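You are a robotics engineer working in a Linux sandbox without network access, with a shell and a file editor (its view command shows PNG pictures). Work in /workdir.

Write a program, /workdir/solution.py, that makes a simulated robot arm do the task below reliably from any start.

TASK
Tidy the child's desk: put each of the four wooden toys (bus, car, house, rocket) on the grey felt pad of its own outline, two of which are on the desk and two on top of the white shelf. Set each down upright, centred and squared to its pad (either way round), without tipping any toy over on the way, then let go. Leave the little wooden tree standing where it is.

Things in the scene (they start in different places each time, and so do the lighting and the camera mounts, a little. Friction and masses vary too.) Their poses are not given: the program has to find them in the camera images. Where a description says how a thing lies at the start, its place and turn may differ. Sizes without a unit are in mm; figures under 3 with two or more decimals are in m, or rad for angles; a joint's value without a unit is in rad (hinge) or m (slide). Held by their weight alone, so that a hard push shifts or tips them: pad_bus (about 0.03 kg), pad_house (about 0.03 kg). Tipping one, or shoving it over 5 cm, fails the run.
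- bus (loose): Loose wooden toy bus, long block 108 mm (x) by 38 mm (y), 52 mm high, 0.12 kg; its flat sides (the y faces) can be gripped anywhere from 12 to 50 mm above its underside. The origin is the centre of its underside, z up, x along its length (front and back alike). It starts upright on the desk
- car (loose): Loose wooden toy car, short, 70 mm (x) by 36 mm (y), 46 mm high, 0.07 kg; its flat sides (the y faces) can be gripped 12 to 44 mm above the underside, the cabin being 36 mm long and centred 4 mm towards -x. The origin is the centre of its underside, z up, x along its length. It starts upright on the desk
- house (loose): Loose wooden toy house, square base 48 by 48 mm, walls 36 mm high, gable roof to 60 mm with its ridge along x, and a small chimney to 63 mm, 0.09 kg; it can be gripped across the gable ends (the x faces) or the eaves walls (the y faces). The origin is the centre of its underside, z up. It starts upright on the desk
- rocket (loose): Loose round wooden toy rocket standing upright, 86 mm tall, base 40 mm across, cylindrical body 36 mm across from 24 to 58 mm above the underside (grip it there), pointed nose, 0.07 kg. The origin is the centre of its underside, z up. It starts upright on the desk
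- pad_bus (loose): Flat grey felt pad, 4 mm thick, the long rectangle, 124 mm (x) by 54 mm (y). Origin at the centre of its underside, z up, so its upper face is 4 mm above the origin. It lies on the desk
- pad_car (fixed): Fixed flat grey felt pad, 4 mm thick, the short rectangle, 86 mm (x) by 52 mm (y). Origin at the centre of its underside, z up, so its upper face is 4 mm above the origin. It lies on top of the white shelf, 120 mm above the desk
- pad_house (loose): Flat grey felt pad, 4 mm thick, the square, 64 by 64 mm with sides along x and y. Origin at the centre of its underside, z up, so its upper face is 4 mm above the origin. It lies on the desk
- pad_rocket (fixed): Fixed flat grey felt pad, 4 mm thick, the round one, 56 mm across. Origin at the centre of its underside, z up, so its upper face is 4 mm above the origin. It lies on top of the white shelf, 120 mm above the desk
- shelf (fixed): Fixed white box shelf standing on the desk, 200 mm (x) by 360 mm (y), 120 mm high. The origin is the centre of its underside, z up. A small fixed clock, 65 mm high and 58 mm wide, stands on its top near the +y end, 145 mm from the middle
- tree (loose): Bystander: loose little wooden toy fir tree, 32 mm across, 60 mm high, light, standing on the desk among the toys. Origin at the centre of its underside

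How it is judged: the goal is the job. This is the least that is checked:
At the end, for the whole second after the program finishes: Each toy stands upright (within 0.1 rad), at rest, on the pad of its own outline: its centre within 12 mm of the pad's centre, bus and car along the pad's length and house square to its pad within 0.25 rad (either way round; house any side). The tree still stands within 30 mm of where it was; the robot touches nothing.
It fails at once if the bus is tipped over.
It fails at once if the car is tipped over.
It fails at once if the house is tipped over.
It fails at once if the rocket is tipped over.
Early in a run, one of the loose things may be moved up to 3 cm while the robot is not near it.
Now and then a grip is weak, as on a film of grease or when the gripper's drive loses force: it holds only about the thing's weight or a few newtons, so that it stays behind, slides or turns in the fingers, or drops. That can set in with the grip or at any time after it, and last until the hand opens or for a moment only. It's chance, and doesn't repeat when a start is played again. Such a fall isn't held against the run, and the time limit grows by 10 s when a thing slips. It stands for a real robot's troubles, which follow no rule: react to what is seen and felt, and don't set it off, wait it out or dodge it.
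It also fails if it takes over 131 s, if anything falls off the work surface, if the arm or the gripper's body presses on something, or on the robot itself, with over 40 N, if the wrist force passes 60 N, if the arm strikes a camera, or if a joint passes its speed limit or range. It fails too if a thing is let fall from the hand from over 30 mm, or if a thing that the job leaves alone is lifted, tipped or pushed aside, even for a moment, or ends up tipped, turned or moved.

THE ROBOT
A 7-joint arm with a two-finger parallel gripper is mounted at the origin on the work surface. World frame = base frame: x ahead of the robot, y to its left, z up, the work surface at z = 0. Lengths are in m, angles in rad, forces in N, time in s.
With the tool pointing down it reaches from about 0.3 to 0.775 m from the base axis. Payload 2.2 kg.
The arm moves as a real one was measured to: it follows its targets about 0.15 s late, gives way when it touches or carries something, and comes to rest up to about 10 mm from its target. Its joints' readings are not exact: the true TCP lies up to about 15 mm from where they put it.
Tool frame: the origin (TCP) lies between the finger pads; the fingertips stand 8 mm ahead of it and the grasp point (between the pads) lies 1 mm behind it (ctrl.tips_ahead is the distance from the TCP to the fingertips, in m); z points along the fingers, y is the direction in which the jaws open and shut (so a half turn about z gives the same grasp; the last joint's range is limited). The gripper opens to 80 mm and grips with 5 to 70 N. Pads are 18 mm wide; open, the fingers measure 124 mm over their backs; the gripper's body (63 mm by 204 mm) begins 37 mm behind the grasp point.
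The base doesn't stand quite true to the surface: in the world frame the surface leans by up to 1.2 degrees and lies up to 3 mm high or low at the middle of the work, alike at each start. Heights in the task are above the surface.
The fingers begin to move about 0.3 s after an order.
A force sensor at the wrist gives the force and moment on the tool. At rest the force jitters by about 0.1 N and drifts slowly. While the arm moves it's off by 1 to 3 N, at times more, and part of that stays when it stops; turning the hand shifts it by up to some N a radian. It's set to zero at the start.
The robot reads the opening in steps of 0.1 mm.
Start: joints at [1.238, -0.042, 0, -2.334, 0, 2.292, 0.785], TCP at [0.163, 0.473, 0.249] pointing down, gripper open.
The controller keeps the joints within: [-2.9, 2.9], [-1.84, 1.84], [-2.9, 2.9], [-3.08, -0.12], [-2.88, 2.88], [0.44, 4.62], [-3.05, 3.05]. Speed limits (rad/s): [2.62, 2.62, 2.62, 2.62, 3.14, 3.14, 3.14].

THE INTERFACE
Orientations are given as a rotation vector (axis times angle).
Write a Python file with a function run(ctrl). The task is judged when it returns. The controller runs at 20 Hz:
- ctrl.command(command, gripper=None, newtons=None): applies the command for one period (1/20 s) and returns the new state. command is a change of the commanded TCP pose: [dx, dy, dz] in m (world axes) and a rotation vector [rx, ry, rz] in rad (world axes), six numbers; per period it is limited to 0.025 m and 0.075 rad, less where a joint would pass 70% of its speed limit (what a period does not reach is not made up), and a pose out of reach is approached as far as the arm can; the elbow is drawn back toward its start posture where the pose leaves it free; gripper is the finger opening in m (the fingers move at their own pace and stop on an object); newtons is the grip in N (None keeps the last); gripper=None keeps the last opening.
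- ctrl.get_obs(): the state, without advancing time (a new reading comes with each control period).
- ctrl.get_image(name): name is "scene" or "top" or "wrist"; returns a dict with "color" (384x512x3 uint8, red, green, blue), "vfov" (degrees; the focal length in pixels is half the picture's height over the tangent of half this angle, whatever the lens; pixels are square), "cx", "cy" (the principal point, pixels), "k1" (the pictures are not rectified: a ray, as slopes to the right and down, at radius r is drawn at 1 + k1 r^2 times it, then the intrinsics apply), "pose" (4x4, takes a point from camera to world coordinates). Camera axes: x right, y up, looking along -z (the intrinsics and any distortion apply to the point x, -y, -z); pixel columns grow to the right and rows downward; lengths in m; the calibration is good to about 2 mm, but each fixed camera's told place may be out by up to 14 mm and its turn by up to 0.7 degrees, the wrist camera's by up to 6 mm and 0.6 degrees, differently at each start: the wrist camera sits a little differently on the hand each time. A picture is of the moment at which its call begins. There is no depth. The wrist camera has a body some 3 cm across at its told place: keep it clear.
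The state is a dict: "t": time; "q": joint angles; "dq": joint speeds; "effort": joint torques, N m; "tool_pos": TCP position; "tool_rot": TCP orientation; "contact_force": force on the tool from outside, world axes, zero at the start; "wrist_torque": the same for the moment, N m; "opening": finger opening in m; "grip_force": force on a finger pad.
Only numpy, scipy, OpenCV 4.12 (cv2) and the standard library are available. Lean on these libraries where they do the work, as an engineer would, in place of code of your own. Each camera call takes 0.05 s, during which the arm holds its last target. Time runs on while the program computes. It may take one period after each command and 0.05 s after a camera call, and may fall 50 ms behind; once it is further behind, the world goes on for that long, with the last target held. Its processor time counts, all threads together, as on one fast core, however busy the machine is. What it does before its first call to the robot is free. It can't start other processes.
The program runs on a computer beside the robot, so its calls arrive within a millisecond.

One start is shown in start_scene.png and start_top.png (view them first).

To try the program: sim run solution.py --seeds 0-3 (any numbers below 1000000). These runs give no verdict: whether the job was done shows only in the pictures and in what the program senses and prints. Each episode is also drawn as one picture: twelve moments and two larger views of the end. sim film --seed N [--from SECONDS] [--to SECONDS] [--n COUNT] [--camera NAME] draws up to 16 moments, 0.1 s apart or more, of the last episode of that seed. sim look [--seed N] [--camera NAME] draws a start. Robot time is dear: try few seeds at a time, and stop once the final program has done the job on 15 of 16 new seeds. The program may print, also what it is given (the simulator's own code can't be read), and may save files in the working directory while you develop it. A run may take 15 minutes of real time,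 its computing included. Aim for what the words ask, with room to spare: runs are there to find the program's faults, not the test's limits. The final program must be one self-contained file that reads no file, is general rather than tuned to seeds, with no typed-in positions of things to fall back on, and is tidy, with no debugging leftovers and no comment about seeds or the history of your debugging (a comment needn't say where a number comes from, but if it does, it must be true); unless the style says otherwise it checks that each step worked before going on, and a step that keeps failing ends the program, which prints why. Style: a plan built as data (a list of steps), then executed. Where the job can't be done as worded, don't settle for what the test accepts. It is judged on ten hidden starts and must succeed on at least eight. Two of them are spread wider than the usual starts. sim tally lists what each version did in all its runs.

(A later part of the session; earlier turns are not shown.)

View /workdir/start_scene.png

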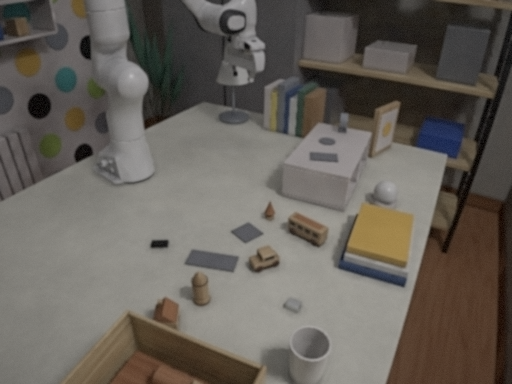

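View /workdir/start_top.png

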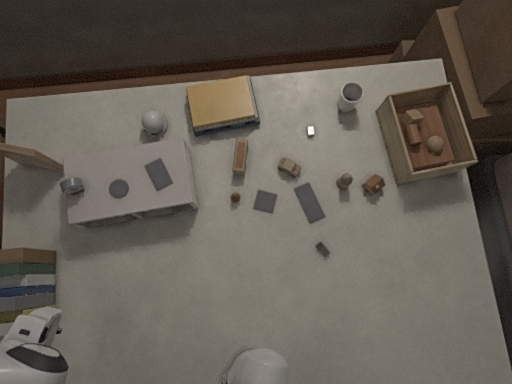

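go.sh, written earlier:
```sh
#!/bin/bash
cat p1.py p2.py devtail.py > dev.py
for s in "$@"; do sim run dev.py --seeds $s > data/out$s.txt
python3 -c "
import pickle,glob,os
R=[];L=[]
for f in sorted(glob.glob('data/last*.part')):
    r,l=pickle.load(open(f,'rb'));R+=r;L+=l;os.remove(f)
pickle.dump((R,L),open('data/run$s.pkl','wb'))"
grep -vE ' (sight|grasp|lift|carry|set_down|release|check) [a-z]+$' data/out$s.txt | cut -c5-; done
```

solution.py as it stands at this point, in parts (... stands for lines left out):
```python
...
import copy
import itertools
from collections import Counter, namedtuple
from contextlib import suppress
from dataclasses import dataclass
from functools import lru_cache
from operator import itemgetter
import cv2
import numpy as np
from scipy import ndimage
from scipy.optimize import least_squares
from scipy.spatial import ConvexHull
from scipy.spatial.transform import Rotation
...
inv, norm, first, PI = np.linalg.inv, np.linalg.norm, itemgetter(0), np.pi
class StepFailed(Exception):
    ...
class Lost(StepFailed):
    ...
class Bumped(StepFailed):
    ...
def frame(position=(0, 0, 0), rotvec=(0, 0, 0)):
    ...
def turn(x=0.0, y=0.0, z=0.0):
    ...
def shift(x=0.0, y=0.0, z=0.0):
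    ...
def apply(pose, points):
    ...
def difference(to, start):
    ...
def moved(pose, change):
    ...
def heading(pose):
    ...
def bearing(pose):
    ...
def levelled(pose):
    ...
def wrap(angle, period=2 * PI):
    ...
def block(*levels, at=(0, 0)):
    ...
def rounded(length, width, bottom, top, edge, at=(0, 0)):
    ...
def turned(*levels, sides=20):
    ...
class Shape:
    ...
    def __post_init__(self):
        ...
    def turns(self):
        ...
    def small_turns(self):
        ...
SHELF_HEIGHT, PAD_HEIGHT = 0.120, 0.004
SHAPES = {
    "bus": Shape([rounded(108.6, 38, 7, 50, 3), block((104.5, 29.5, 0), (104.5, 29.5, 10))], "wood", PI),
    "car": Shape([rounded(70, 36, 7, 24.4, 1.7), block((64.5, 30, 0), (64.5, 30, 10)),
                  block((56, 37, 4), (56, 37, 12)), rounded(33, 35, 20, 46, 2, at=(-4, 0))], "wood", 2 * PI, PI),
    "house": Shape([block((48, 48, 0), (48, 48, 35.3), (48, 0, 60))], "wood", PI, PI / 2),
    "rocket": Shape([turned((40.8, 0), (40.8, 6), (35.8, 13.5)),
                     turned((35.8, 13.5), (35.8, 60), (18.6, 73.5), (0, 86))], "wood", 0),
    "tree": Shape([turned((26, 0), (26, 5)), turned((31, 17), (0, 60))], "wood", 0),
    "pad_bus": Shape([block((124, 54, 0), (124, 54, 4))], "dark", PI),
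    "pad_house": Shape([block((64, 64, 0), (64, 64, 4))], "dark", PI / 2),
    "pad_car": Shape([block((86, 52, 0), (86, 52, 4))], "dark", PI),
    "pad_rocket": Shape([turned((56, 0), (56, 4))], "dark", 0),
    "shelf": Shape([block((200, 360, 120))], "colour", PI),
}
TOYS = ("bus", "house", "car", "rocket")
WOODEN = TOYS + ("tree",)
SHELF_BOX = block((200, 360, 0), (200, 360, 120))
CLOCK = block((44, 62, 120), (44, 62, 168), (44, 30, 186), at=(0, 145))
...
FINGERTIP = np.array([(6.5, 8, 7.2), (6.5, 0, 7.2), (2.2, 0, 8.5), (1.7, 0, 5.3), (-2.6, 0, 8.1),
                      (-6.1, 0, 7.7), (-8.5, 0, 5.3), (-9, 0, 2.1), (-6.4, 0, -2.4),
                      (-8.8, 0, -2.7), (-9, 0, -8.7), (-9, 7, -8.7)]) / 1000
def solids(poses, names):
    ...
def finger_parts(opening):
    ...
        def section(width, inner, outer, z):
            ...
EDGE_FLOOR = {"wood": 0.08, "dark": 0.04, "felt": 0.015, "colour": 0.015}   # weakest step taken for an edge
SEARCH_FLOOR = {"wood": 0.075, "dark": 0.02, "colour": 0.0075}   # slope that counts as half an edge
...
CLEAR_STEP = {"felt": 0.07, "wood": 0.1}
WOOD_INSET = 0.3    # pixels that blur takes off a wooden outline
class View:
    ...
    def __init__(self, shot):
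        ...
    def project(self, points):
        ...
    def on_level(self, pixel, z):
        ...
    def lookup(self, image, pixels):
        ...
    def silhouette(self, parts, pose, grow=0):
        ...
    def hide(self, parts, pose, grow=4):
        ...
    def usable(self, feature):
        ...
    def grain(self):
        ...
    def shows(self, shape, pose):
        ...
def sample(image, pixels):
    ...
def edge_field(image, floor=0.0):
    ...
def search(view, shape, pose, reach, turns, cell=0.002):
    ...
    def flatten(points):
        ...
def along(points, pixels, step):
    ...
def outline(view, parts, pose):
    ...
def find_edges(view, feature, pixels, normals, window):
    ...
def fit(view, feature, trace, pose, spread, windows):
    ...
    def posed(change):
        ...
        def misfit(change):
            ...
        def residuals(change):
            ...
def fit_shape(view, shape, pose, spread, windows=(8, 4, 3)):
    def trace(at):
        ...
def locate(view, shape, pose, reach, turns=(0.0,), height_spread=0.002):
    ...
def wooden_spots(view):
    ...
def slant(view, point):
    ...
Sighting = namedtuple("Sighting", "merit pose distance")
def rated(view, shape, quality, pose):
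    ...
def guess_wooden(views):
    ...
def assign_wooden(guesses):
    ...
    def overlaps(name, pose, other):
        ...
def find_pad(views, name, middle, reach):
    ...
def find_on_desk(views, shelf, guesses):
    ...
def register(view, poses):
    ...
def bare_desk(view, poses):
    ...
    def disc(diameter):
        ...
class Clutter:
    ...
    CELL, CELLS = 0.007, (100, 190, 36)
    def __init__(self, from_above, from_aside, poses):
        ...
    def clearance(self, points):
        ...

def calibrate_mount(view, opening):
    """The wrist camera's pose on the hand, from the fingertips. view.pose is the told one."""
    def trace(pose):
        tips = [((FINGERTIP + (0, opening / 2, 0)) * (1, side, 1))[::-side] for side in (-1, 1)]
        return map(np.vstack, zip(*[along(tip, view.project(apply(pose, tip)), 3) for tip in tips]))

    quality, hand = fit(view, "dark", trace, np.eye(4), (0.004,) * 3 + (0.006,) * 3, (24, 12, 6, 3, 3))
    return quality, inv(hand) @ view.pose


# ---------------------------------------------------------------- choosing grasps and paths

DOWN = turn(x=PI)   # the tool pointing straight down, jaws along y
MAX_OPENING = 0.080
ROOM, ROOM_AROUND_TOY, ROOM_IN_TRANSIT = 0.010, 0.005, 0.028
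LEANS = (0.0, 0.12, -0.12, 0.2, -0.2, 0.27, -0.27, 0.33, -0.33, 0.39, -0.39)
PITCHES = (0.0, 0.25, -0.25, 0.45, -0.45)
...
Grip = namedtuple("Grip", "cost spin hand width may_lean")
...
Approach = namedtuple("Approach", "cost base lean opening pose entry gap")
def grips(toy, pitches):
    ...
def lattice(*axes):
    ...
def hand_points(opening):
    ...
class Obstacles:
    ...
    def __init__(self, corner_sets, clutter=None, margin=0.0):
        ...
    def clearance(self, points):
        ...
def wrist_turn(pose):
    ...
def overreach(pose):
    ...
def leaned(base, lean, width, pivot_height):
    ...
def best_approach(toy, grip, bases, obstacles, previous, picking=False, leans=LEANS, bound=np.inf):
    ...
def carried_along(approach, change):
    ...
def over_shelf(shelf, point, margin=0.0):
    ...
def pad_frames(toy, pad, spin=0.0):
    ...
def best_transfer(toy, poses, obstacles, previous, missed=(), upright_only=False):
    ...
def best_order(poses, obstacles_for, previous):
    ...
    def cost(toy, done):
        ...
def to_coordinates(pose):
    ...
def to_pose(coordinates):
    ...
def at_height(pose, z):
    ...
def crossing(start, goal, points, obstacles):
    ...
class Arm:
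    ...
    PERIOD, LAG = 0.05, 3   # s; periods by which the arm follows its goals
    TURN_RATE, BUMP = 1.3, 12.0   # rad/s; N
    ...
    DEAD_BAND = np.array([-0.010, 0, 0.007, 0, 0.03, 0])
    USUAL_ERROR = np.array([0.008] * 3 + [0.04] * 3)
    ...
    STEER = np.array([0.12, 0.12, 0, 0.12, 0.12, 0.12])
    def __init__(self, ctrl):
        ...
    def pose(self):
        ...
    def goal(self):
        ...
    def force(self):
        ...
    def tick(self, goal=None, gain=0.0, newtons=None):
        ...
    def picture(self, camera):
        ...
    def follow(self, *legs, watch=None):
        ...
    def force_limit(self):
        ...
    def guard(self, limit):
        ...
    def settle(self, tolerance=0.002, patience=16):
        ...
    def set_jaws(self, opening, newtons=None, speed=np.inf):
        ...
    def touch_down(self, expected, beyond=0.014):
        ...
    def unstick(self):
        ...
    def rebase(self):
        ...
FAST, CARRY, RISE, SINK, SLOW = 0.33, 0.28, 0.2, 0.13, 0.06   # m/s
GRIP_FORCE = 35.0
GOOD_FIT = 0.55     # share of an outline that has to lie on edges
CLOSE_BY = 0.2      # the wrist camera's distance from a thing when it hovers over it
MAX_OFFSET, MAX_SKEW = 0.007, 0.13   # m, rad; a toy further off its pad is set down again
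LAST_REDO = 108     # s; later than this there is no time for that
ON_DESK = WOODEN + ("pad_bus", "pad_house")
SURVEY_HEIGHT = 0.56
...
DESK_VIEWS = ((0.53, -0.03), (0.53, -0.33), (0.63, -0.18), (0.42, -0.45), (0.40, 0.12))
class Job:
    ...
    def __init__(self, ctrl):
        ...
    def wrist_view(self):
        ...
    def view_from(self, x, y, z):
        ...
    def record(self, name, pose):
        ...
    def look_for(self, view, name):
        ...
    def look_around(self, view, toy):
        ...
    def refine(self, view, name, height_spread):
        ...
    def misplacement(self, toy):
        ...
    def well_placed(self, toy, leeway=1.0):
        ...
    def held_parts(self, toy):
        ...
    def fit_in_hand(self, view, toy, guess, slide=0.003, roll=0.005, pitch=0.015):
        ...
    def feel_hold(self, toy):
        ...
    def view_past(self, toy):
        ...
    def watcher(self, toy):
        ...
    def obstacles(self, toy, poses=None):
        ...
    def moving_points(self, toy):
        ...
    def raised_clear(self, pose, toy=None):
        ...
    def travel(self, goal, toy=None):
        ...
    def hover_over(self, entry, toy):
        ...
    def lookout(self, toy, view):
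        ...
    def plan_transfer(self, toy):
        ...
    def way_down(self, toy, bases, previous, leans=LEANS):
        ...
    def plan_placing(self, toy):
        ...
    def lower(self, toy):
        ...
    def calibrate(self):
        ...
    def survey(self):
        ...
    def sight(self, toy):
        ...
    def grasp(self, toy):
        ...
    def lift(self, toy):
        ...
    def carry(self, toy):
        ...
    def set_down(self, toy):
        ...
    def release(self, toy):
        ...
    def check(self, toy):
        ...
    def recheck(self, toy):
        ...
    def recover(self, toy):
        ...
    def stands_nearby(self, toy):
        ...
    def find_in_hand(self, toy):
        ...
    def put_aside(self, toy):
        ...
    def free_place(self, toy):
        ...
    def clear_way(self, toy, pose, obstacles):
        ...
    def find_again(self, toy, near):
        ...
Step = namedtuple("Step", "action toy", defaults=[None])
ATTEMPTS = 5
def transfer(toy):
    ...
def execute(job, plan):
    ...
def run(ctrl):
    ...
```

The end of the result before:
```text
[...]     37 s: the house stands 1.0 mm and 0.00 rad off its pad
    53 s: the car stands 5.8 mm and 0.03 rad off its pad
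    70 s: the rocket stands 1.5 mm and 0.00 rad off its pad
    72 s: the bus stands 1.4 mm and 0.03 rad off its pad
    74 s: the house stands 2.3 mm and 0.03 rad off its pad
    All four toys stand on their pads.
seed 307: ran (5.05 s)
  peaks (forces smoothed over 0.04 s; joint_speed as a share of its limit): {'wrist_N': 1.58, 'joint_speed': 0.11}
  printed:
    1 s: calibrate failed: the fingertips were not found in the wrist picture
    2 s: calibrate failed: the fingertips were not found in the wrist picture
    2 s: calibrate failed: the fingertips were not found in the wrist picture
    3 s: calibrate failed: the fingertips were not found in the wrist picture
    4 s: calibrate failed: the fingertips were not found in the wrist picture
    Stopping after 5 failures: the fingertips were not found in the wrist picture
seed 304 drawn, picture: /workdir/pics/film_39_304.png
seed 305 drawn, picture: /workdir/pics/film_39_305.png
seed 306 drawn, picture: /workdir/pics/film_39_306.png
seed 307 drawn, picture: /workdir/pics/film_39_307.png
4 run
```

```bash
cd /workdir && ./go.sh 307 >/dev/null; cat > t11.py <<'EOF'
import pickle,sys,numpy as np,cv2
from solution import *
np.set_printoptions(precision=1,suppress=True)
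ims=[]
for seed,k in [a.split(':') for a in sys.argv[1:]]:
    R,_=pickle.load(open(f'data/run{seed}.pkl','rb')); r=R[int(k)]
    v=View(r); hand=frame(r['obs']['tool_pos'],r['obs']['tool_rot']); v.pose=inv(hand)@v.pose; told=v.pose.copy()
    q,m=calibrate_mount(v,r['obs']['opening']); print(seed,k,round(q,2),difference(m,told)*1000)
    im=np.clip((r['color'][...,::-1]/255.)**.6*255,0,255).astype(np.uint8); im=cv2.resize(im,None,fx=2,fy=2)
    for pose,col in((told,(0,0,255)),(m,(0,255,0))):
        v.pose=pose
        for s in(-1,1): cv2.polylines(im,[np.rint(v.project((FINGERTIP+(0,r['obs']['opening']/2,0))*(1,s,1))*2+.5).astype(np.int32)],False,col,1)
    ims.append(im[440:])
cv2.imwrite('v.png',np.vstack(ims))
EOF
python3 t11.py 307:0 307:4 40:0
```

View /workdir/v.png

```text
307 0 0.51 [-1.9 -6.   6.4 -3.2 -0.4  5.5]
307 4 0.53 [-3.1 -5.1  7.1 -0.3 -0.   2.4]
40 0 1.0 [ 0.2  3.  -3.7 -3.7  1.   3.7]
```

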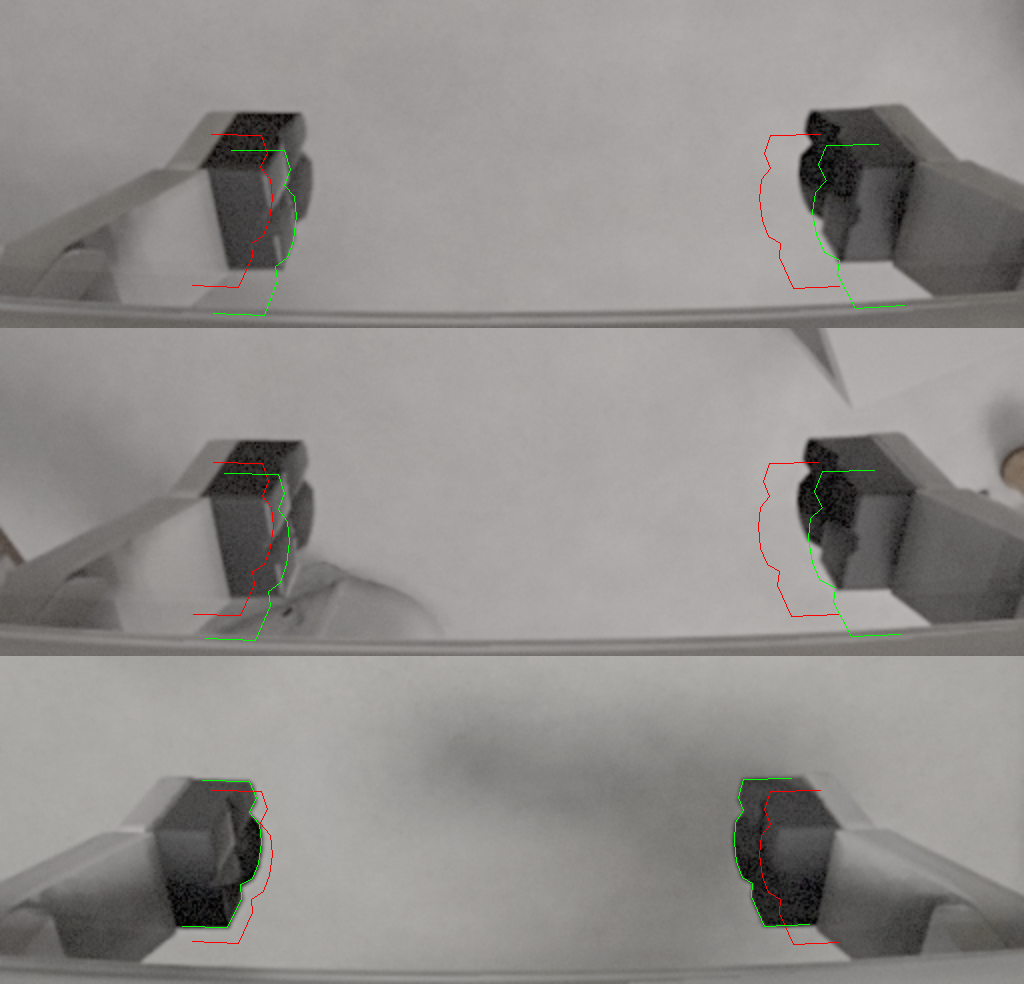

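```bash
cd /workdir && python3 - <<'EOF'
s=open('src.py').read()
a='''    quality, hand = fit(view, "dark", trace, np.eye(4), (0.004,) * 3 + (0.006,) * 3, (24, 12, 6, 3, 3))
    return quality, inv(hand) @ view.pose
'''
b='''    spread, best = (0.004,) * 3 + (0.006,) * 3, (0.0, np.eye(4))
    for start in sorted(lattice((0, -4, 4, -8, 8), (0, -4, 4, -8, 8), (0,)), key=norm):
        best = max(best, fit(view, "dark", trace, shift(*start), spread, (18, 10, 6, 3, 3)), key=first)
        if best[0] > 0.92:
            break
    quality, hand = best
    return quality, inv(hand) @ view.pose
'''
assert a in s
open('src.py','w').write(s.replace(a,b))
EOF
./go.sh; cat > t12.py <<'EOF'
import pickle,sys,numpy as np,cv2,time
from solution import *
np.set_printoptions(precision=1,suppress=True)
rng=np.random.default_rng(0)
for seed in sys.argv[1:]:
    R,_=pickle.load(open(f'data/run{seed}.pkl','rb')); r=R[0]
    v=View(r); hand=frame(r['obs']['tool_pos'],r['obs']['tool_rot']); v.pose=inv(hand)@v.pose; told=v.pose.copy()
    q,m=calibrate_mount(v,r['obs']['opening']); Q=[];E=[];T=[]
    for k in range(25):
        v.pose=moved(m,np.r_[rng.choice([-1,-.5,.5,1],3)*.007,rng.uniform(-1,1,3)*.01]); t=time.time()
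        q2,m2=calibrate_mount(v,r['obs']['opening']); T.append(time.time()-t); Q.append(q2)
        tip=apply(inv(m),(0,0,0)); E.append(norm(apply(m2,tip))*1000)
    print(seed,round(q,2),difference(m,told)*1000,'minq',round(min(Q),2),'max tip err',round(max(E),1),'t',round(np.mean(T),2),round(max(T),2))
EOF
OPENBLAS_NUM_THREADS=1 python3 t12.py 307 203 40 39 21 49 10 27 30 22 11 12 20
```

```text
307 1.0 [-3.3 -6.7 -0.7 -4.5 -0.9  5.5] minq 0.92 max tip err 0.3 t 0.06 0.28
203 1.0 [ 1.2 -1.8 -4.8 -1.7  0.3  0.2] minq 1.0 max tip err 0.2 t 0.06 0.28
40 1.0 [ 0.2  3.  -3.7 -3.7  1.   3.7] minq 1.0 max tip err 0.2 t 0.03 0.17
39 1.0 [-3.1 -3.6  0.7 -2.4  0.4  1.8] minq 1.0 max tip err 0.1 t 0.05 0.21
21 1.0 [-2.7 -0.5  2.1  2.6  0.5 -0.4] minq 0.93 max tip err 4.0 t 0.05 0.24
49 1.0 [-3.4 -3.6  1.2 -5.7  0.1  1.9] minq 0.99 max tip err 0.3 t 0.03 0.11
10 1.0 [ 2.7  2.8 -1.8 -3.6  0.4  3.9] minq 1.0 max tip err 0.1 t 0.06 0.2
27 1.0 [-0.7 -4.4 -1.3 -0.3 -0.7 -1.6] minq 1.0 max tip err 0.2 t 0.06 0.32
30 1.0 [ 3.  -1.4 -1.5 -3.7  0.3  2.1] minq 1.0 max tip err 0.2 t 0.05 0.26
22 1.0 [ 1.6 -1.6 -1.  -2.2  0.3  2.4] minq 1.0 max tip err 0.2 t 0.06 0.21
11 1.0 [ 4.1 -2.6 -0.9  0.7 -0.3 -4.2] minq 0.94 max tip err 3.3 t 0.06 0.28
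12 1.0 [-3.  -0.7  4.5 -1.5  0.3 -0.8] minq 1.0 max tip err 0.2 t 0.08 0.3
20 1.0 [-1.3 -1.3  2.9 -2.7  0.6  2.1] minq 1.0 max tip err 0.2 t 0.08 0.31
```

```bash
cd /workdir && sed -i 's/if best\[0\] > 0.92:/if best[0] > 0.98:/; s/        if quality < 0.7:\n            self.arm.follow//' src.py && ./go.sh; OPENBLAS_NUM_THREADS=1 python3 t12.py 307 203 40 39 21 49 10 27 30 22 11 12 20; ./go.sh 307
```

```text
307 1.0 [-3.3 -6.7 -0.7 -4.5 -0.9  5.5] minq 1.0 max tip err 0.2 t 0.08 0.36
203 1.0 [ 1.2 -1.8 -4.8 -1.7  0.3  0.2] minq 1.0 max tip err 0.2 t 0.07 0.35
40 1.0 [ 0.2  3.  -3.7 -3.7  1.   3.7] minq 1.0 max tip err 0.2 t 0.04 0.21
39 1.0 [-3.1 -3.6  0.7 -2.4  0.4  1.8] minq 1.0 max tip err 0.1 t 0.07 0.27
21 1.0 [-2.7 -0.5  2.1  2.6  0.5 -0.4] minq 1.0 max tip err 0.2 t 0.07 0.35
49 1.0 [-3.4 -3.6  1.2 -5.7  0.1  1.9] minq 0.99 max tip err 0.3 t 0.03 0.12
10 1.0 [ 2.7  2.8 -1.8 -3.6  0.4  3.9] minq 1.0 max tip err 0.1 t 0.07 0.22
27 1.0 [-0.7 -4.4 -1.3 -0.3 -0.7 -1.6] minq 1.0 max tip err 0.2 t 0.07 0.33
30 1.0 [ 3.  -1.4 -1.5 -3.7  0.3  2.1] minq 1.0 max tip err 0.2 t 0.05 0.28
22 1.0 [ 1.6 -1.6 -1.  -2.2  0.3  2.4] minq 1.0 max tip err 0.2 t 0.06 0.2
11 1.0 [ 4.1 -2.6 -0.9  0.7 -0.3 -4.2] minq 0.99 max tip err 0.2 t 0.06 0.28
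12 1.0 [-3.  -0.7  4.5 -1.5  0.3 -0.8] minq 1.0 max tip err 0.2 t 0.08 0.28
20 1.0 [-1.3 -1.3  2.9 -2.7  0.6  2.1] minq 1.0 max tip err 0.2 t 0.07 0.27
seed 307: ran (73.52 s, 2.87 s of it while the program computed)
peaks (forces smoothed over 0.04 s; joint_speed as a share of its limit): {'wrist_N': 4.1, 'joint_speed': 0.38}
8.8   merits {'shelf': 1.0, 'pad_car': 1.01, 'pad_rocket': 1.02, 'bus': 0.77, 'house': 0.98, 'car': 0.86, 'rocket': 0.97, 'tree': 0.78, 'pad_bus': 0.97, 'pad_house': 0.96}
24 s: the house stands 1.4 mm and 0.01 rad off its pad
40 s: the car stands 4.2 mm and 0.01 rad off its pad
56 s: the rocket stands 2.4 mm and 0.00 rad off its pad
71 s: the bus stands 1.1 mm and 0.00 rad off its pad
72 s: the house stands 0.6 mm and 0.02 rad off its pad
All four toys stand on their pads.
72.1 worst (33, 30.2)
seed 307 drawn, picture: /workdir/pics/film_41_307.png
```

```bash
cd /workdir && md5sum solution.py && sim run solution.py --seeds 400-403 | tee data/final_d.txt | grep -v drawn
```

```text
9c4f600e5196708dd5ae57e9dd869ff7  solution.py
seed 400: ran (74.93 s, 2.67 s of it while the program computed)
  peaks (forces smoothed over 0.04 s; joint_speed as a share of its limit): {'wrist_N': 4.93, 'joint_speed': 0.49}
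  printed:
    24 s: the bus stands 1.6 mm and 0.01 rad off its pad
    38 s: the house stands 1.5 mm and 0.01 rad off its pad
    54 s: the car stands 4.0 mm and 0.02 rad off its pad
    70 s: the rocket stands 0.5 mm and 0.00 rad off its pad
    72 s: the bus stands 2.8 mm and 0.00 rad off its pad
    74 s: the house stands 3.7 mm and 0.01 rad off its pad
    All four toys stand on their pads.
seed 401: ran (74.38 s, 2.58 s of it while the program computed)
  peaks (forces smoothed over 0.04 s; joint_speed as a share of its limit): {'wrist_N': 5.24, 'joint_speed': 0.58}
  printed:
    24 s: the bus stands 0.1 mm and 0.01 rad off its pad
    39 s: the house stands 0.6 mm and 0.01 rad off its pad
    54 s: the car stands 3.2 mm and 0.01 rad off its pad
    70 s: the rocket stands 1.6 mm and 0.00 rad off its pad
    72 s: the bus stands 1.7 mm and 0.01 rad off its pad
    73 s: the house stands 1.3 mm and 0.01 rad off its pad
    All four toys stand on their pads.
seed 402: ran (85.05 s, 2.65 s of it while the program computed)
  peaks (forces smoothed over 0.04 s; joint_speed as a share of its limit): {'wrist_N': 4.55, 'joint_speed': 0.57}
  printed:
    22 s: the bus stands 0.7 mm and 0.01 rad off its pad
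    38 s: the house stands 3.1 mm and 0.00 rad off its pad
    53 s: the car stands 1.8 mm and 0.01 rad off its pad
    60 s: carry failed: the grip on the rocket went weak
    79 s: the rocket stands 1.2 mm and 0.00 rad off its pad
    82 s: the bus stands 0.9 mm and 0.02 rad off its pad
    84 s: the house stands 3.7 mm and 0.00 rad off its pad
    All four toys stand on their pads.
seed 403: ran (73.47 s, 2.57 s of it while the program computed)
  peaks (forces smoothed over 0.04 s; joint_speed as a share of its limit): {'wrist_N': 3.21, 'joint_speed': 0.57}
  printed:
    23 s: the bus stands 1.0 mm and 0.00 rad off its pad
    37 s: the house stands 1.3 mm and 0.01 rad off its pad
    52 s: the car stands 3.4 mm and 0.02 rad off its pad
    69 s: the rocket stands 2.9 mm and 0.00 rad off its pad
    71 s: the bus stands 1.2 mm and 0.00 rad off its pad
    72 s: the house stands 1.4 mm and 0.01 rad off its pad
    All four toys stand on their pads.
4 run
```

```bash
cd /workdir && sim run solution.py --seeds 404-407 | tee data/final_e.txt | grep -v drawn
```

```text
seed 404: ran (90.31 s, 3.91 s of it while the program computed)
  peaks (forces smoothed over 0.04 s; joint_speed as a share of its limit): {'wrist_N': 4.97, 'joint_speed': 0.64}
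  printed:
    23 s: the bus stands 0.9 mm and 0.00 rad off its pad
    38 s: the house stands 1.1 mm and 0.01 rad off its pad
    47 s: carry failed: the grip on the car went weak
    67 s: the car stands 3.5 mm and 0.01 rad off its pad
    85 s: the rocket stands 1.2 mm and 0.00 rad off its pad
    87 s: the bus stands 0.6 mm and 0.02 rad off its pad
    89 s: the house stands 1.3 mm and 0.01 rad off its pad
    All four toys stand on their pads.
seed 405: ran (82.6 s, 3.95 s of it while the program computed)
  peaks (forces smoothed over 0.04 s; joint_speed as a share of its limit): {'wrist_N': 4.38, 'joint_speed': 0.49}
  printed:
    28 s: the bus stands 1.7 mm and 0.00 rad off its pad
    42 s: the house stands 0.9 mm and 0.00 rad off its pad
    62 s: the car stands 4.5 mm and 0.00 rad off its pad
    78 s: the rocket stands 2.6 mm and 0.00 rad off its pad
    80 s: the bus stands 1.3 mm and 0.01 rad off its pad
    81 s: the house stands 1.4 mm and 0.00 rad off its pad
    All four toys stand on their pads.
seed 406: ran (75.4 s, 3.1 s of it while the program computed)
  peaks (forces smoothed over 0.04 s; joint_speed as a share of its limit): {'wrist_N': 5.06, 'joint_speed': 0.7}
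  printed:
    23 s: the bus stands 1.2 mm and 0.01 rad off its pad
    38 s: the house stands 1.7 mm and 0.01 rad off its pad
    54 s: the car stands 2.2 mm and 0.02 rad off its pad
    70 s: the rocket stands 2.4 mm and 0.00 rad off its pad
    72 s: the bus stands 1.4 mm and 0.01 rad off its pad
    74 s: the house stands 1.6 mm and 0.00 rad off its pad
    All four toys stand on their pads.
seed 407: ran (73.44 s, 2.59 s of it while the program computed)
  peaks (forces smoothed over 0.04 s; joint_speed as a share of its limit): {'wrist_N': 4.15, 'joint_speed': 0.52}
  printed:
    23 s: the house stands 0.6 mm and 0.00 rad off its pad
    37 s: the bus stands 2.9 mm and 0.01 rad off its pad
    53 s: the car stands 3.0 mm and 0.01 rad off its pad
    68 s: the rocket stands 1.6 mm and 0.00 rad off its pad
    71 s: the house stands 2.7 mm and 0.01 rad off its pad
    72 s: the bus stands 2.6 mm and 0.00 rad off its pad
    All four toys stand on their pads.
4 run
```

```bash
cd /workdir && sim run solution.py --seeds 408-411 | tee data/final_f.txt | grep -v drawn
```

```text
seed 408: ran (87.22 s, 3.22 s of it while the program computed)
  peaks (forces smoothed over 0.04 s; joint_speed as a share of its limit): {'wrist_N': 4.69, 'joint_speed': 0.55}
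  printed:
    24 s: the house stands 2.0 mm and 0.01 rad off its pad
    39 s: the bus stands 3.5 mm and 0.00 rad off its pad
    57 s: the car stands 4.1 mm and 0.01 rad off its pad
    64 s: lift failed: the grip on the rocket went weak
    82 s: the rocket stands 2.4 mm and 0.00 rad off its pad
    85 s: the house stands 2.0 mm and 0.00 rad off its pad
    86 s: the bus stands 3.2 mm and 0.01 rad off its pad
    All four toys stand on their pads.
seed 409: ran (88.58 s, 2.62 s of it while the program computed)
  peaks (forces smoothed over 0.04 s; joint_speed as a share of its limit): {'wrist_N': 4.18, 'joint_speed': 0.67}
  printed:
    16 s: carry failed: the bus moved in the fingers
    33 s: the bus stands 2.1 mm and 0.01 rad off its pad
    48 s: the house stands 1.7 mm and 0.02 rad off its pad
    66 s: the car stands 5.6 mm and 0.00 rad off its pad
    85 s: the rocket stands 1.5 mm and 0.00 rad off its pad
    87 s: the house stands 1.8 mm and 0.01 rad off its pad
    All four toys stand on their pads.
seed 410: ran (82.28 s, 3.23 s of it while the program computed)
  peaks (forces smoothed over 0.04 s; joint_speed as a share of its limit): {'wrist_N': 3.45, 'joint_speed': 0.65}
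  printed:
    17 s: lift failed: the bus moved in the fingers
    33 s: the bus stands 0.4 mm and 0.02 rad off its pad
    47 s: the house stands 2.2 mm and 0.01 rad off its pad
    62 s: the car stands 2.1 mm and 0.02 rad off its pad
    79 s: the rocket stands 3.3 mm and 0.00 rad off its pad
    81 s: the house stands 3.3 mm and 0.01 rad off its pad
    All four toys stand on their pads.
seed 411: ran (75.93 s, 2.73 s of it while the program computed)
  peaks (forces smoothed over 0.04 s; joint_speed as a share of its limit): {'wrist_N': 3.99, 'joint_speed': 0.6}
  printed:
    26 s: the house stands 0.2 mm and 0.02 rad off its pad
    40 s: the car stands 2.6 mm and 0.04 rad off its pad
    57 s: the rocket stands 2.1 mm and 0.00 rad off its pad
    73 s: the bus stands 3.6 mm and 0.03 rad off its pad
    75 s: the house stands 2.9 mm and 0.01 rad off its pad
    All four toys stand on their pads.
4 run
```

```bash
cd /workdir && sim run solution.py --seeds 412-415 | tee data/final_g.txt | grep -v drawn; sim tally | tail -8
```

```text
seed 412: ran (76.58 s, 2.88 s of it while the program computed)
  peaks (forces smoothed over 0.04 s; joint_speed as a share of its limit): {'wrist_N': 4.6, 'joint_speed': 0.58}
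  printed:
    23 s: the bus stands 0.4 mm and 0.00 rad off its pad
    39 s: the house stands 1.9 mm and 0.02 rad off its pad
    54 s: the car stands 4.8 mm and 0.01 rad off its pad
    71 s: the rocket stands 2.1 mm and 0.00 rad off its pad
    74 s: the bus stands 0.1 mm and 0.01 rad off its pad
    75 s: the house stands 2.9 mm and 0.02 rad off its pad
    All four toys stand on their pads.
seed 413: ran (77.12 s, 2.77 s of it while the program computed)
  peaks (forces smoothed over 0.04 s; joint_speed as a share of its limit): {'wrist_N': 4.44, 'joint_speed': 0.66}
  printed:
    25 s: the house stands 3.0 mm and 0.02 rad off its pad
    40 s: the car stands 1.9 mm and 0.01 rad off its pad
    55 s: the bus stands 1.2 mm and 0.01 rad off its pad
    72 s: the rocket stands 2.0 mm and 0.00 rad off its pad
    74 s: the house stands 3.3 mm and 0.02 rad off its pad
    76 s: the bus stands 1.9 mm and 0.01 rad off its pad
    All four toys stand on their pads.
seed 414: ran (85.15 s, 3.0 s of it while the program computed)
  peaks (forces smoothed over 0.04 s; joint_speed as a share of its limit): {'wrist_N': 4.29, 'joint_speed': 0.54}
  printed:
    23 s: the bus stands 0.4 mm and 0.01 rad off its pad
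    36 s: the house stands 0.8 mm and 0.01 rad off its pad
    53 s: the car stands 4.0 mm and 0.00 rad off its pad
    62 s: lift failed: the grip on the rocket went weak
    80 s: the rocket stands 1.0 mm and 0.00 rad off its pad
    82 s: the bus stands 0.2 mm and 0.02 rad off its pad
    84 s: the house stands 3.8 mm and 0.02 rad off its pad
    All four toys stand on their pads.
seed 415: ran (76.08 s, 2.58 s of it while the program computed)
  peaks (forces smoothed over 0.04 s; joint_speed as a share of its limit): {'wrist_N': 4.24, 'joint_speed': 0.46}
  printed:
    24 s: the bus stands 2.7 mm and 0.00 rad off its pad
    39 s: the house stands 0.6 mm and 0.00 rad off its pad
    53 s: the car stands 2.8 mm and 0.01 rad off its pad
    71 s: the rocket stands 1.4 mm and 0.00 rad off its pad
    73 s: the bus stands 2.7 mm and 0.01 rad off its pad
    75 s: the house stands 3.0 mm and 0.00 rad off its pad
    All four toys stand on their pads.
4 run
version 10, devi.py: 1 runs, on seeds 53; peak wrist force 5 N, highest fall 6 mm, largest shift of a thing to be left alone 0 mm
version 11, solution.py: 4 runs, on seeds 200-203; peak wrist force 22 N, highest fall 0 mm, largest shift of a thing to be left alone 0 mm
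version 12, devi.py: 1 runs, on seeds 203; peak wrist force 7 N, highest fall 0 mm, largest shift of a thing to be left alone 0 mm
version 13, dev.py: 2 runs, on seeds 40,203; peak wrist force 7 N, highest fall 0 mm, largest shift of a thing to be left alone 0 mm
version 14, solution.py: 8 runs, on seeds 300-307; peak wrist force 14 N, highest fall 0 mm, largest shift of a thing to be left alone 0 mm
version 15, dev.py: 1 runs, on seeds 307; peak wrist force 2 N, highest fall 0 mm, largest shift of a thing to be left alone 0 mm
version 16, dev.py: 1 runs, on seeds 307; peak wrist force 4 N, highest fall 0 mm, largest shift of a thing to be left alone 0 mm
version 17, solution.py as it stands: 16 runs, on seeds 400-415; peak wrist force 5 N, highest fall 0 mm, largest shift of a thing to be left alone 0 mm
```

```bash
cd /workdir && python3 - <<'EOF'
import cv2,glob,numpy as np
for k,rng in enumerate((range(400,408),range(408,416))):
    ims=[]
    for s in rng:
        im=cv2.imread(sorted(glob.glob(f'pics/film_*_{s}.png'))[-1])
        top=cv2.resize(im[800:1010,650:1070],None,fx=1.4,fy=1.4,interpolation=cv2.INTER_CUBIC)
        sc=cv2.resize(im[500:660,980:1150],(312,294),interpolation=cv2.INTER_CUBIC)
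        t=np.hstack([top,sc]); t=(255*(t/255.)**.75).astype(np.uint8); cv2.putText(t,str(s),(5,22),0,.7,(0,255,255),2); ims.append(t)
    cv2.imwrite(f'end{k}.png',np.vstack([np.hstack(ims[i:i+2]) for i in range(0,8,2)]))
EOF
md5sum solution.py; grep -n "log(\|# dev\|seed\|open(\|pickle" solution.py; awk 'length>120' solution.py | wc -l; cat data/final_[defg].txt | grep -oE "[0-9.]+ mm and [0-9.]+ rad" | awk '{if($1>a)a=$1; if($4>b)b=$4}END{print a,b}'; grep -h failed data/final_[defg].txt
```

View /workdir/end0.png

View /workdir/end1.png

```text
9c4f600e5196708dd5ae57e9dd869ff7  solution.py
193:        red, green, blue = cv2.split(cv2.log(
0
5.6 0.04
    60 s: carry failed: the grip on the rocket went weak
    47 s: carry failed: the grip on the car went weak
    64 s: lift failed: the grip on the rocket went weak
    16 s: carry failed: the bus moved in the fingers
    17 s: lift failed: the bus moved in the fingers
    62 s: lift failed: the grip on the rocket went weak
```

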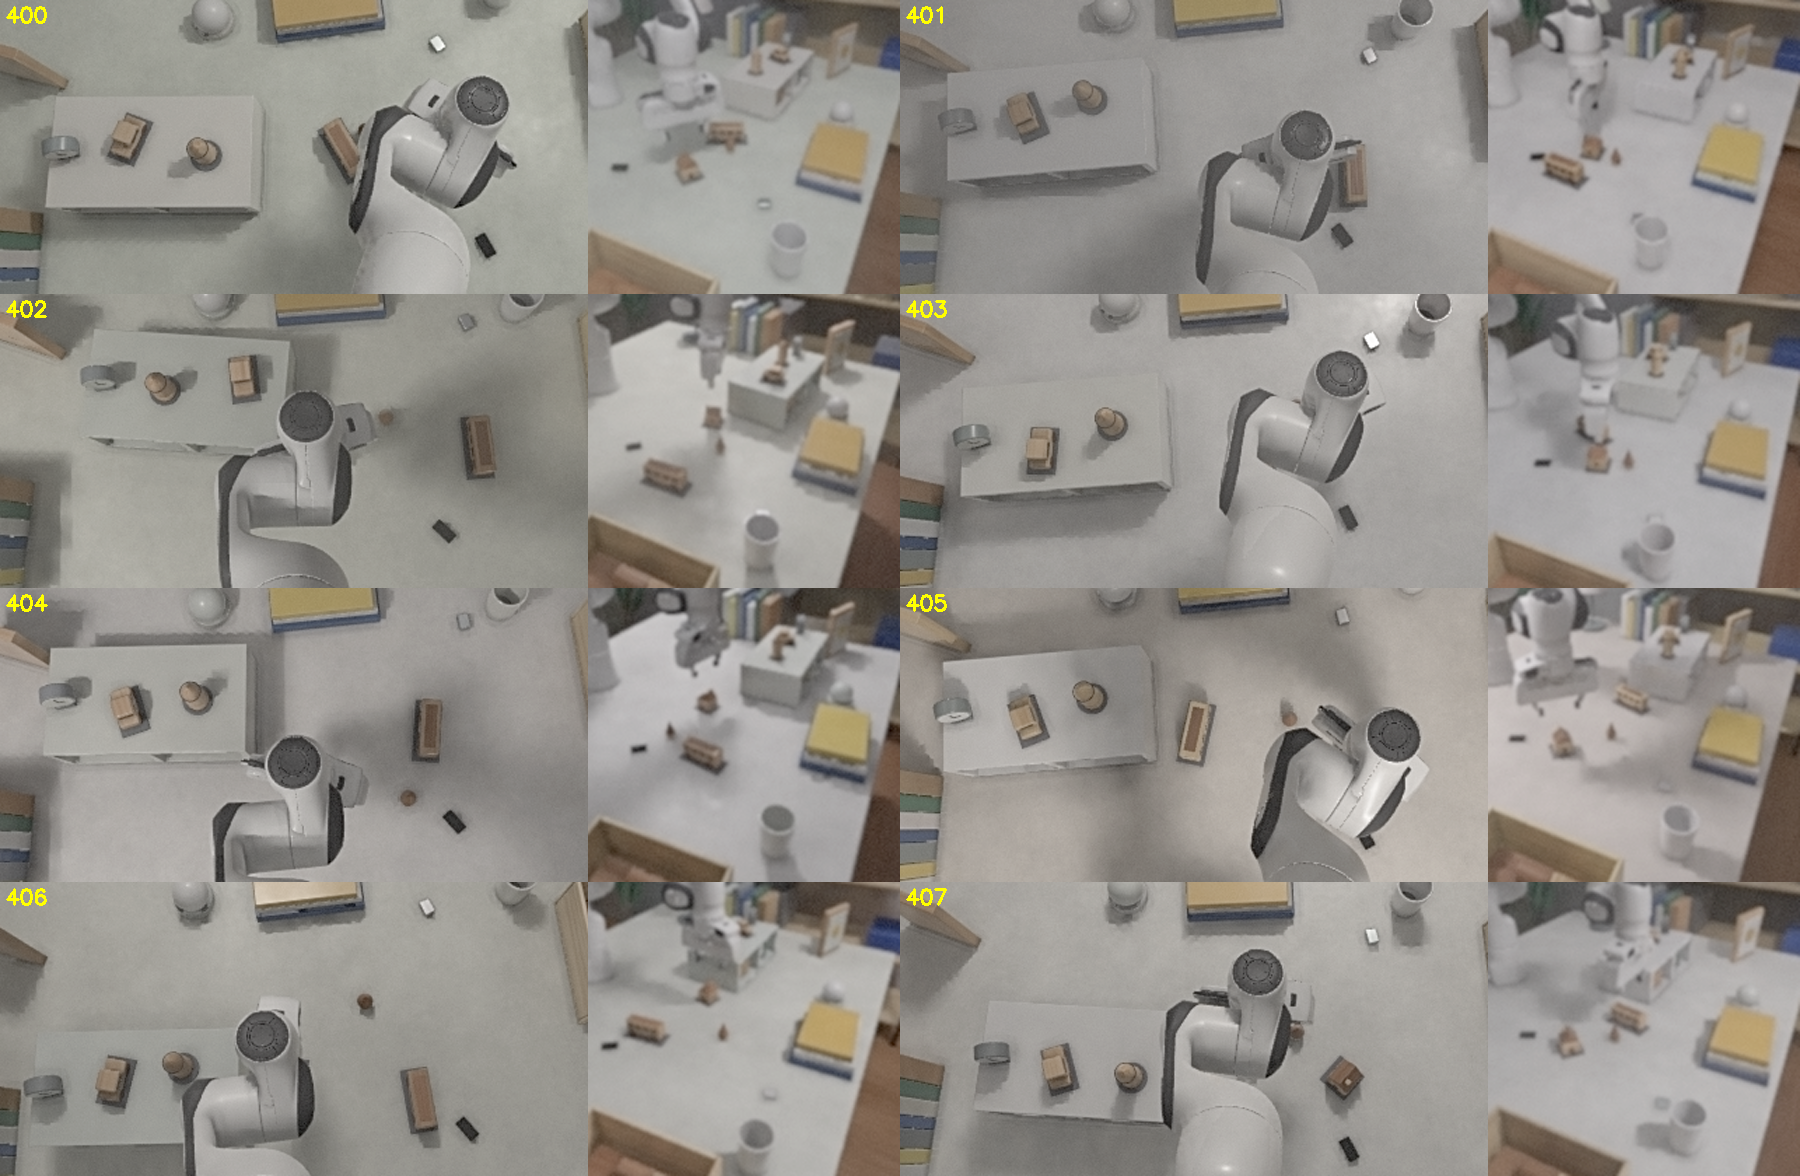

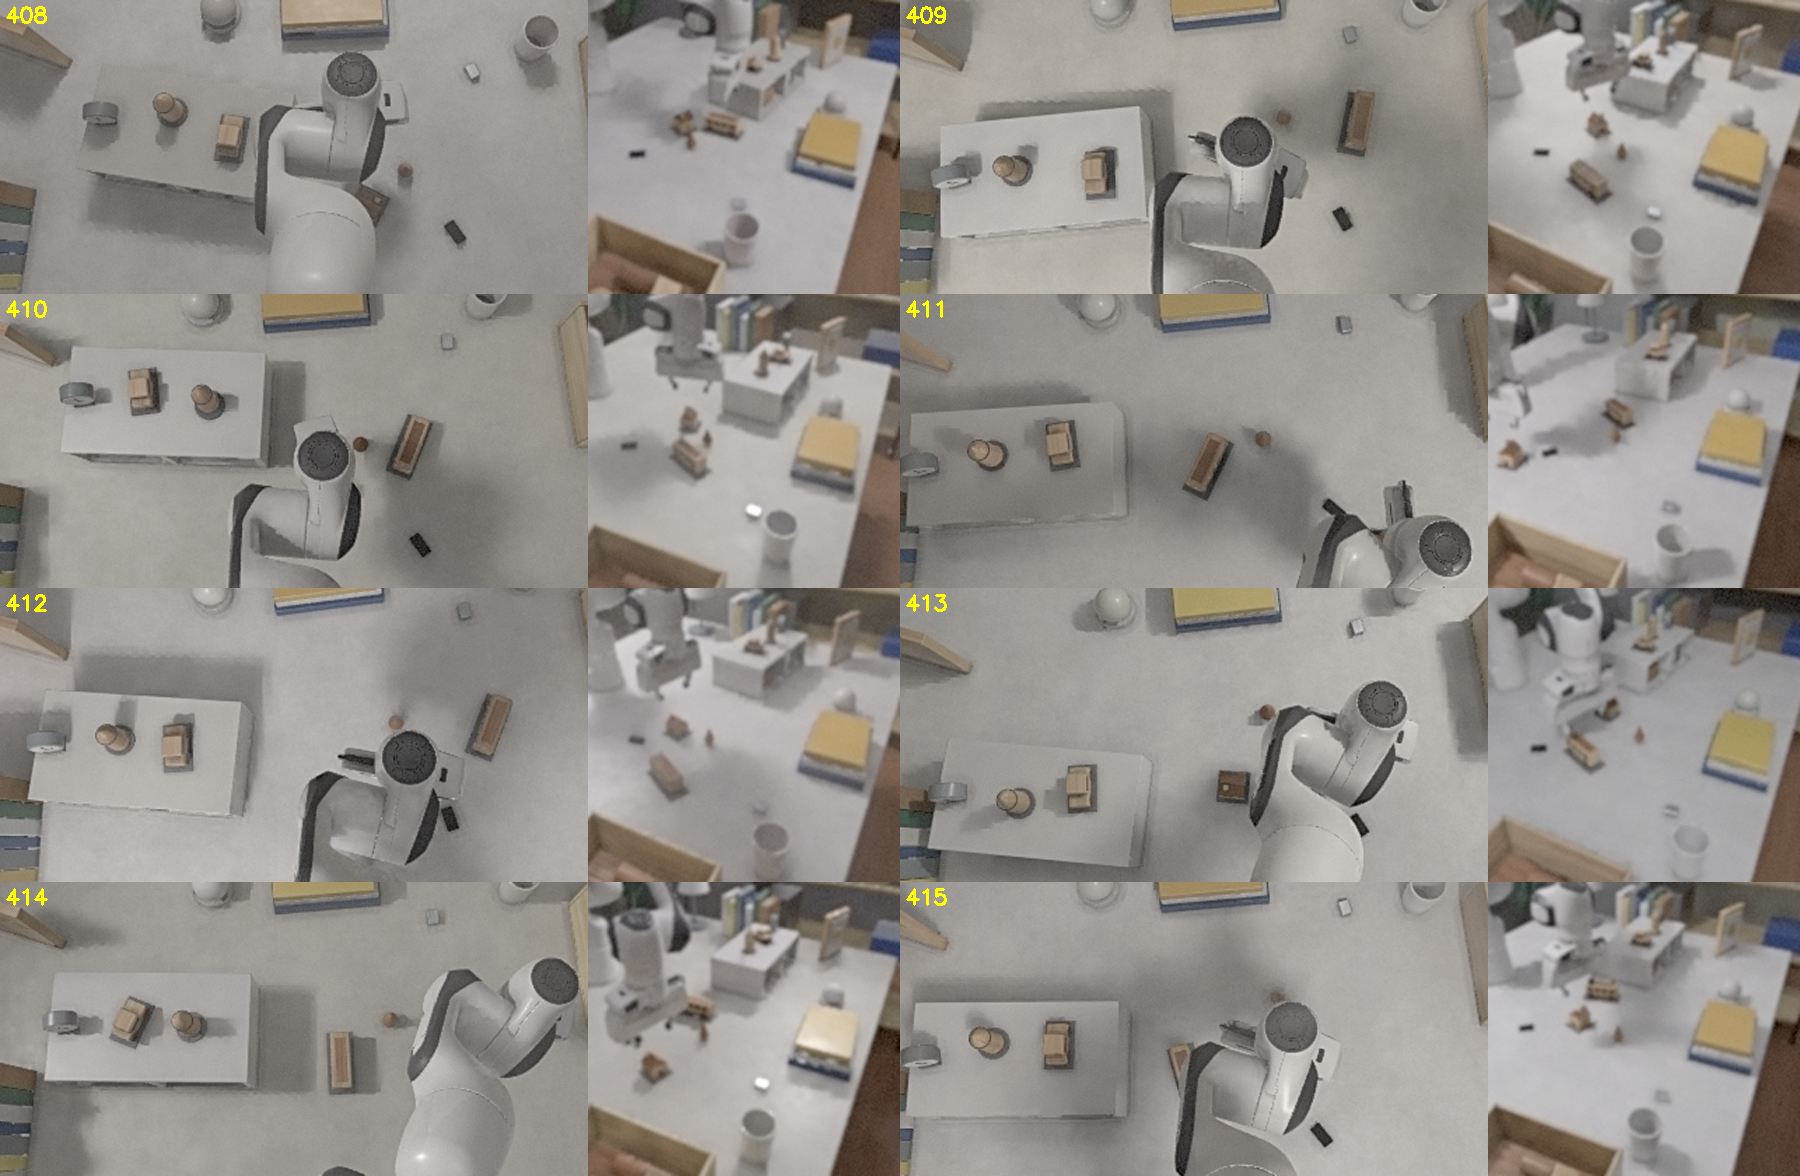

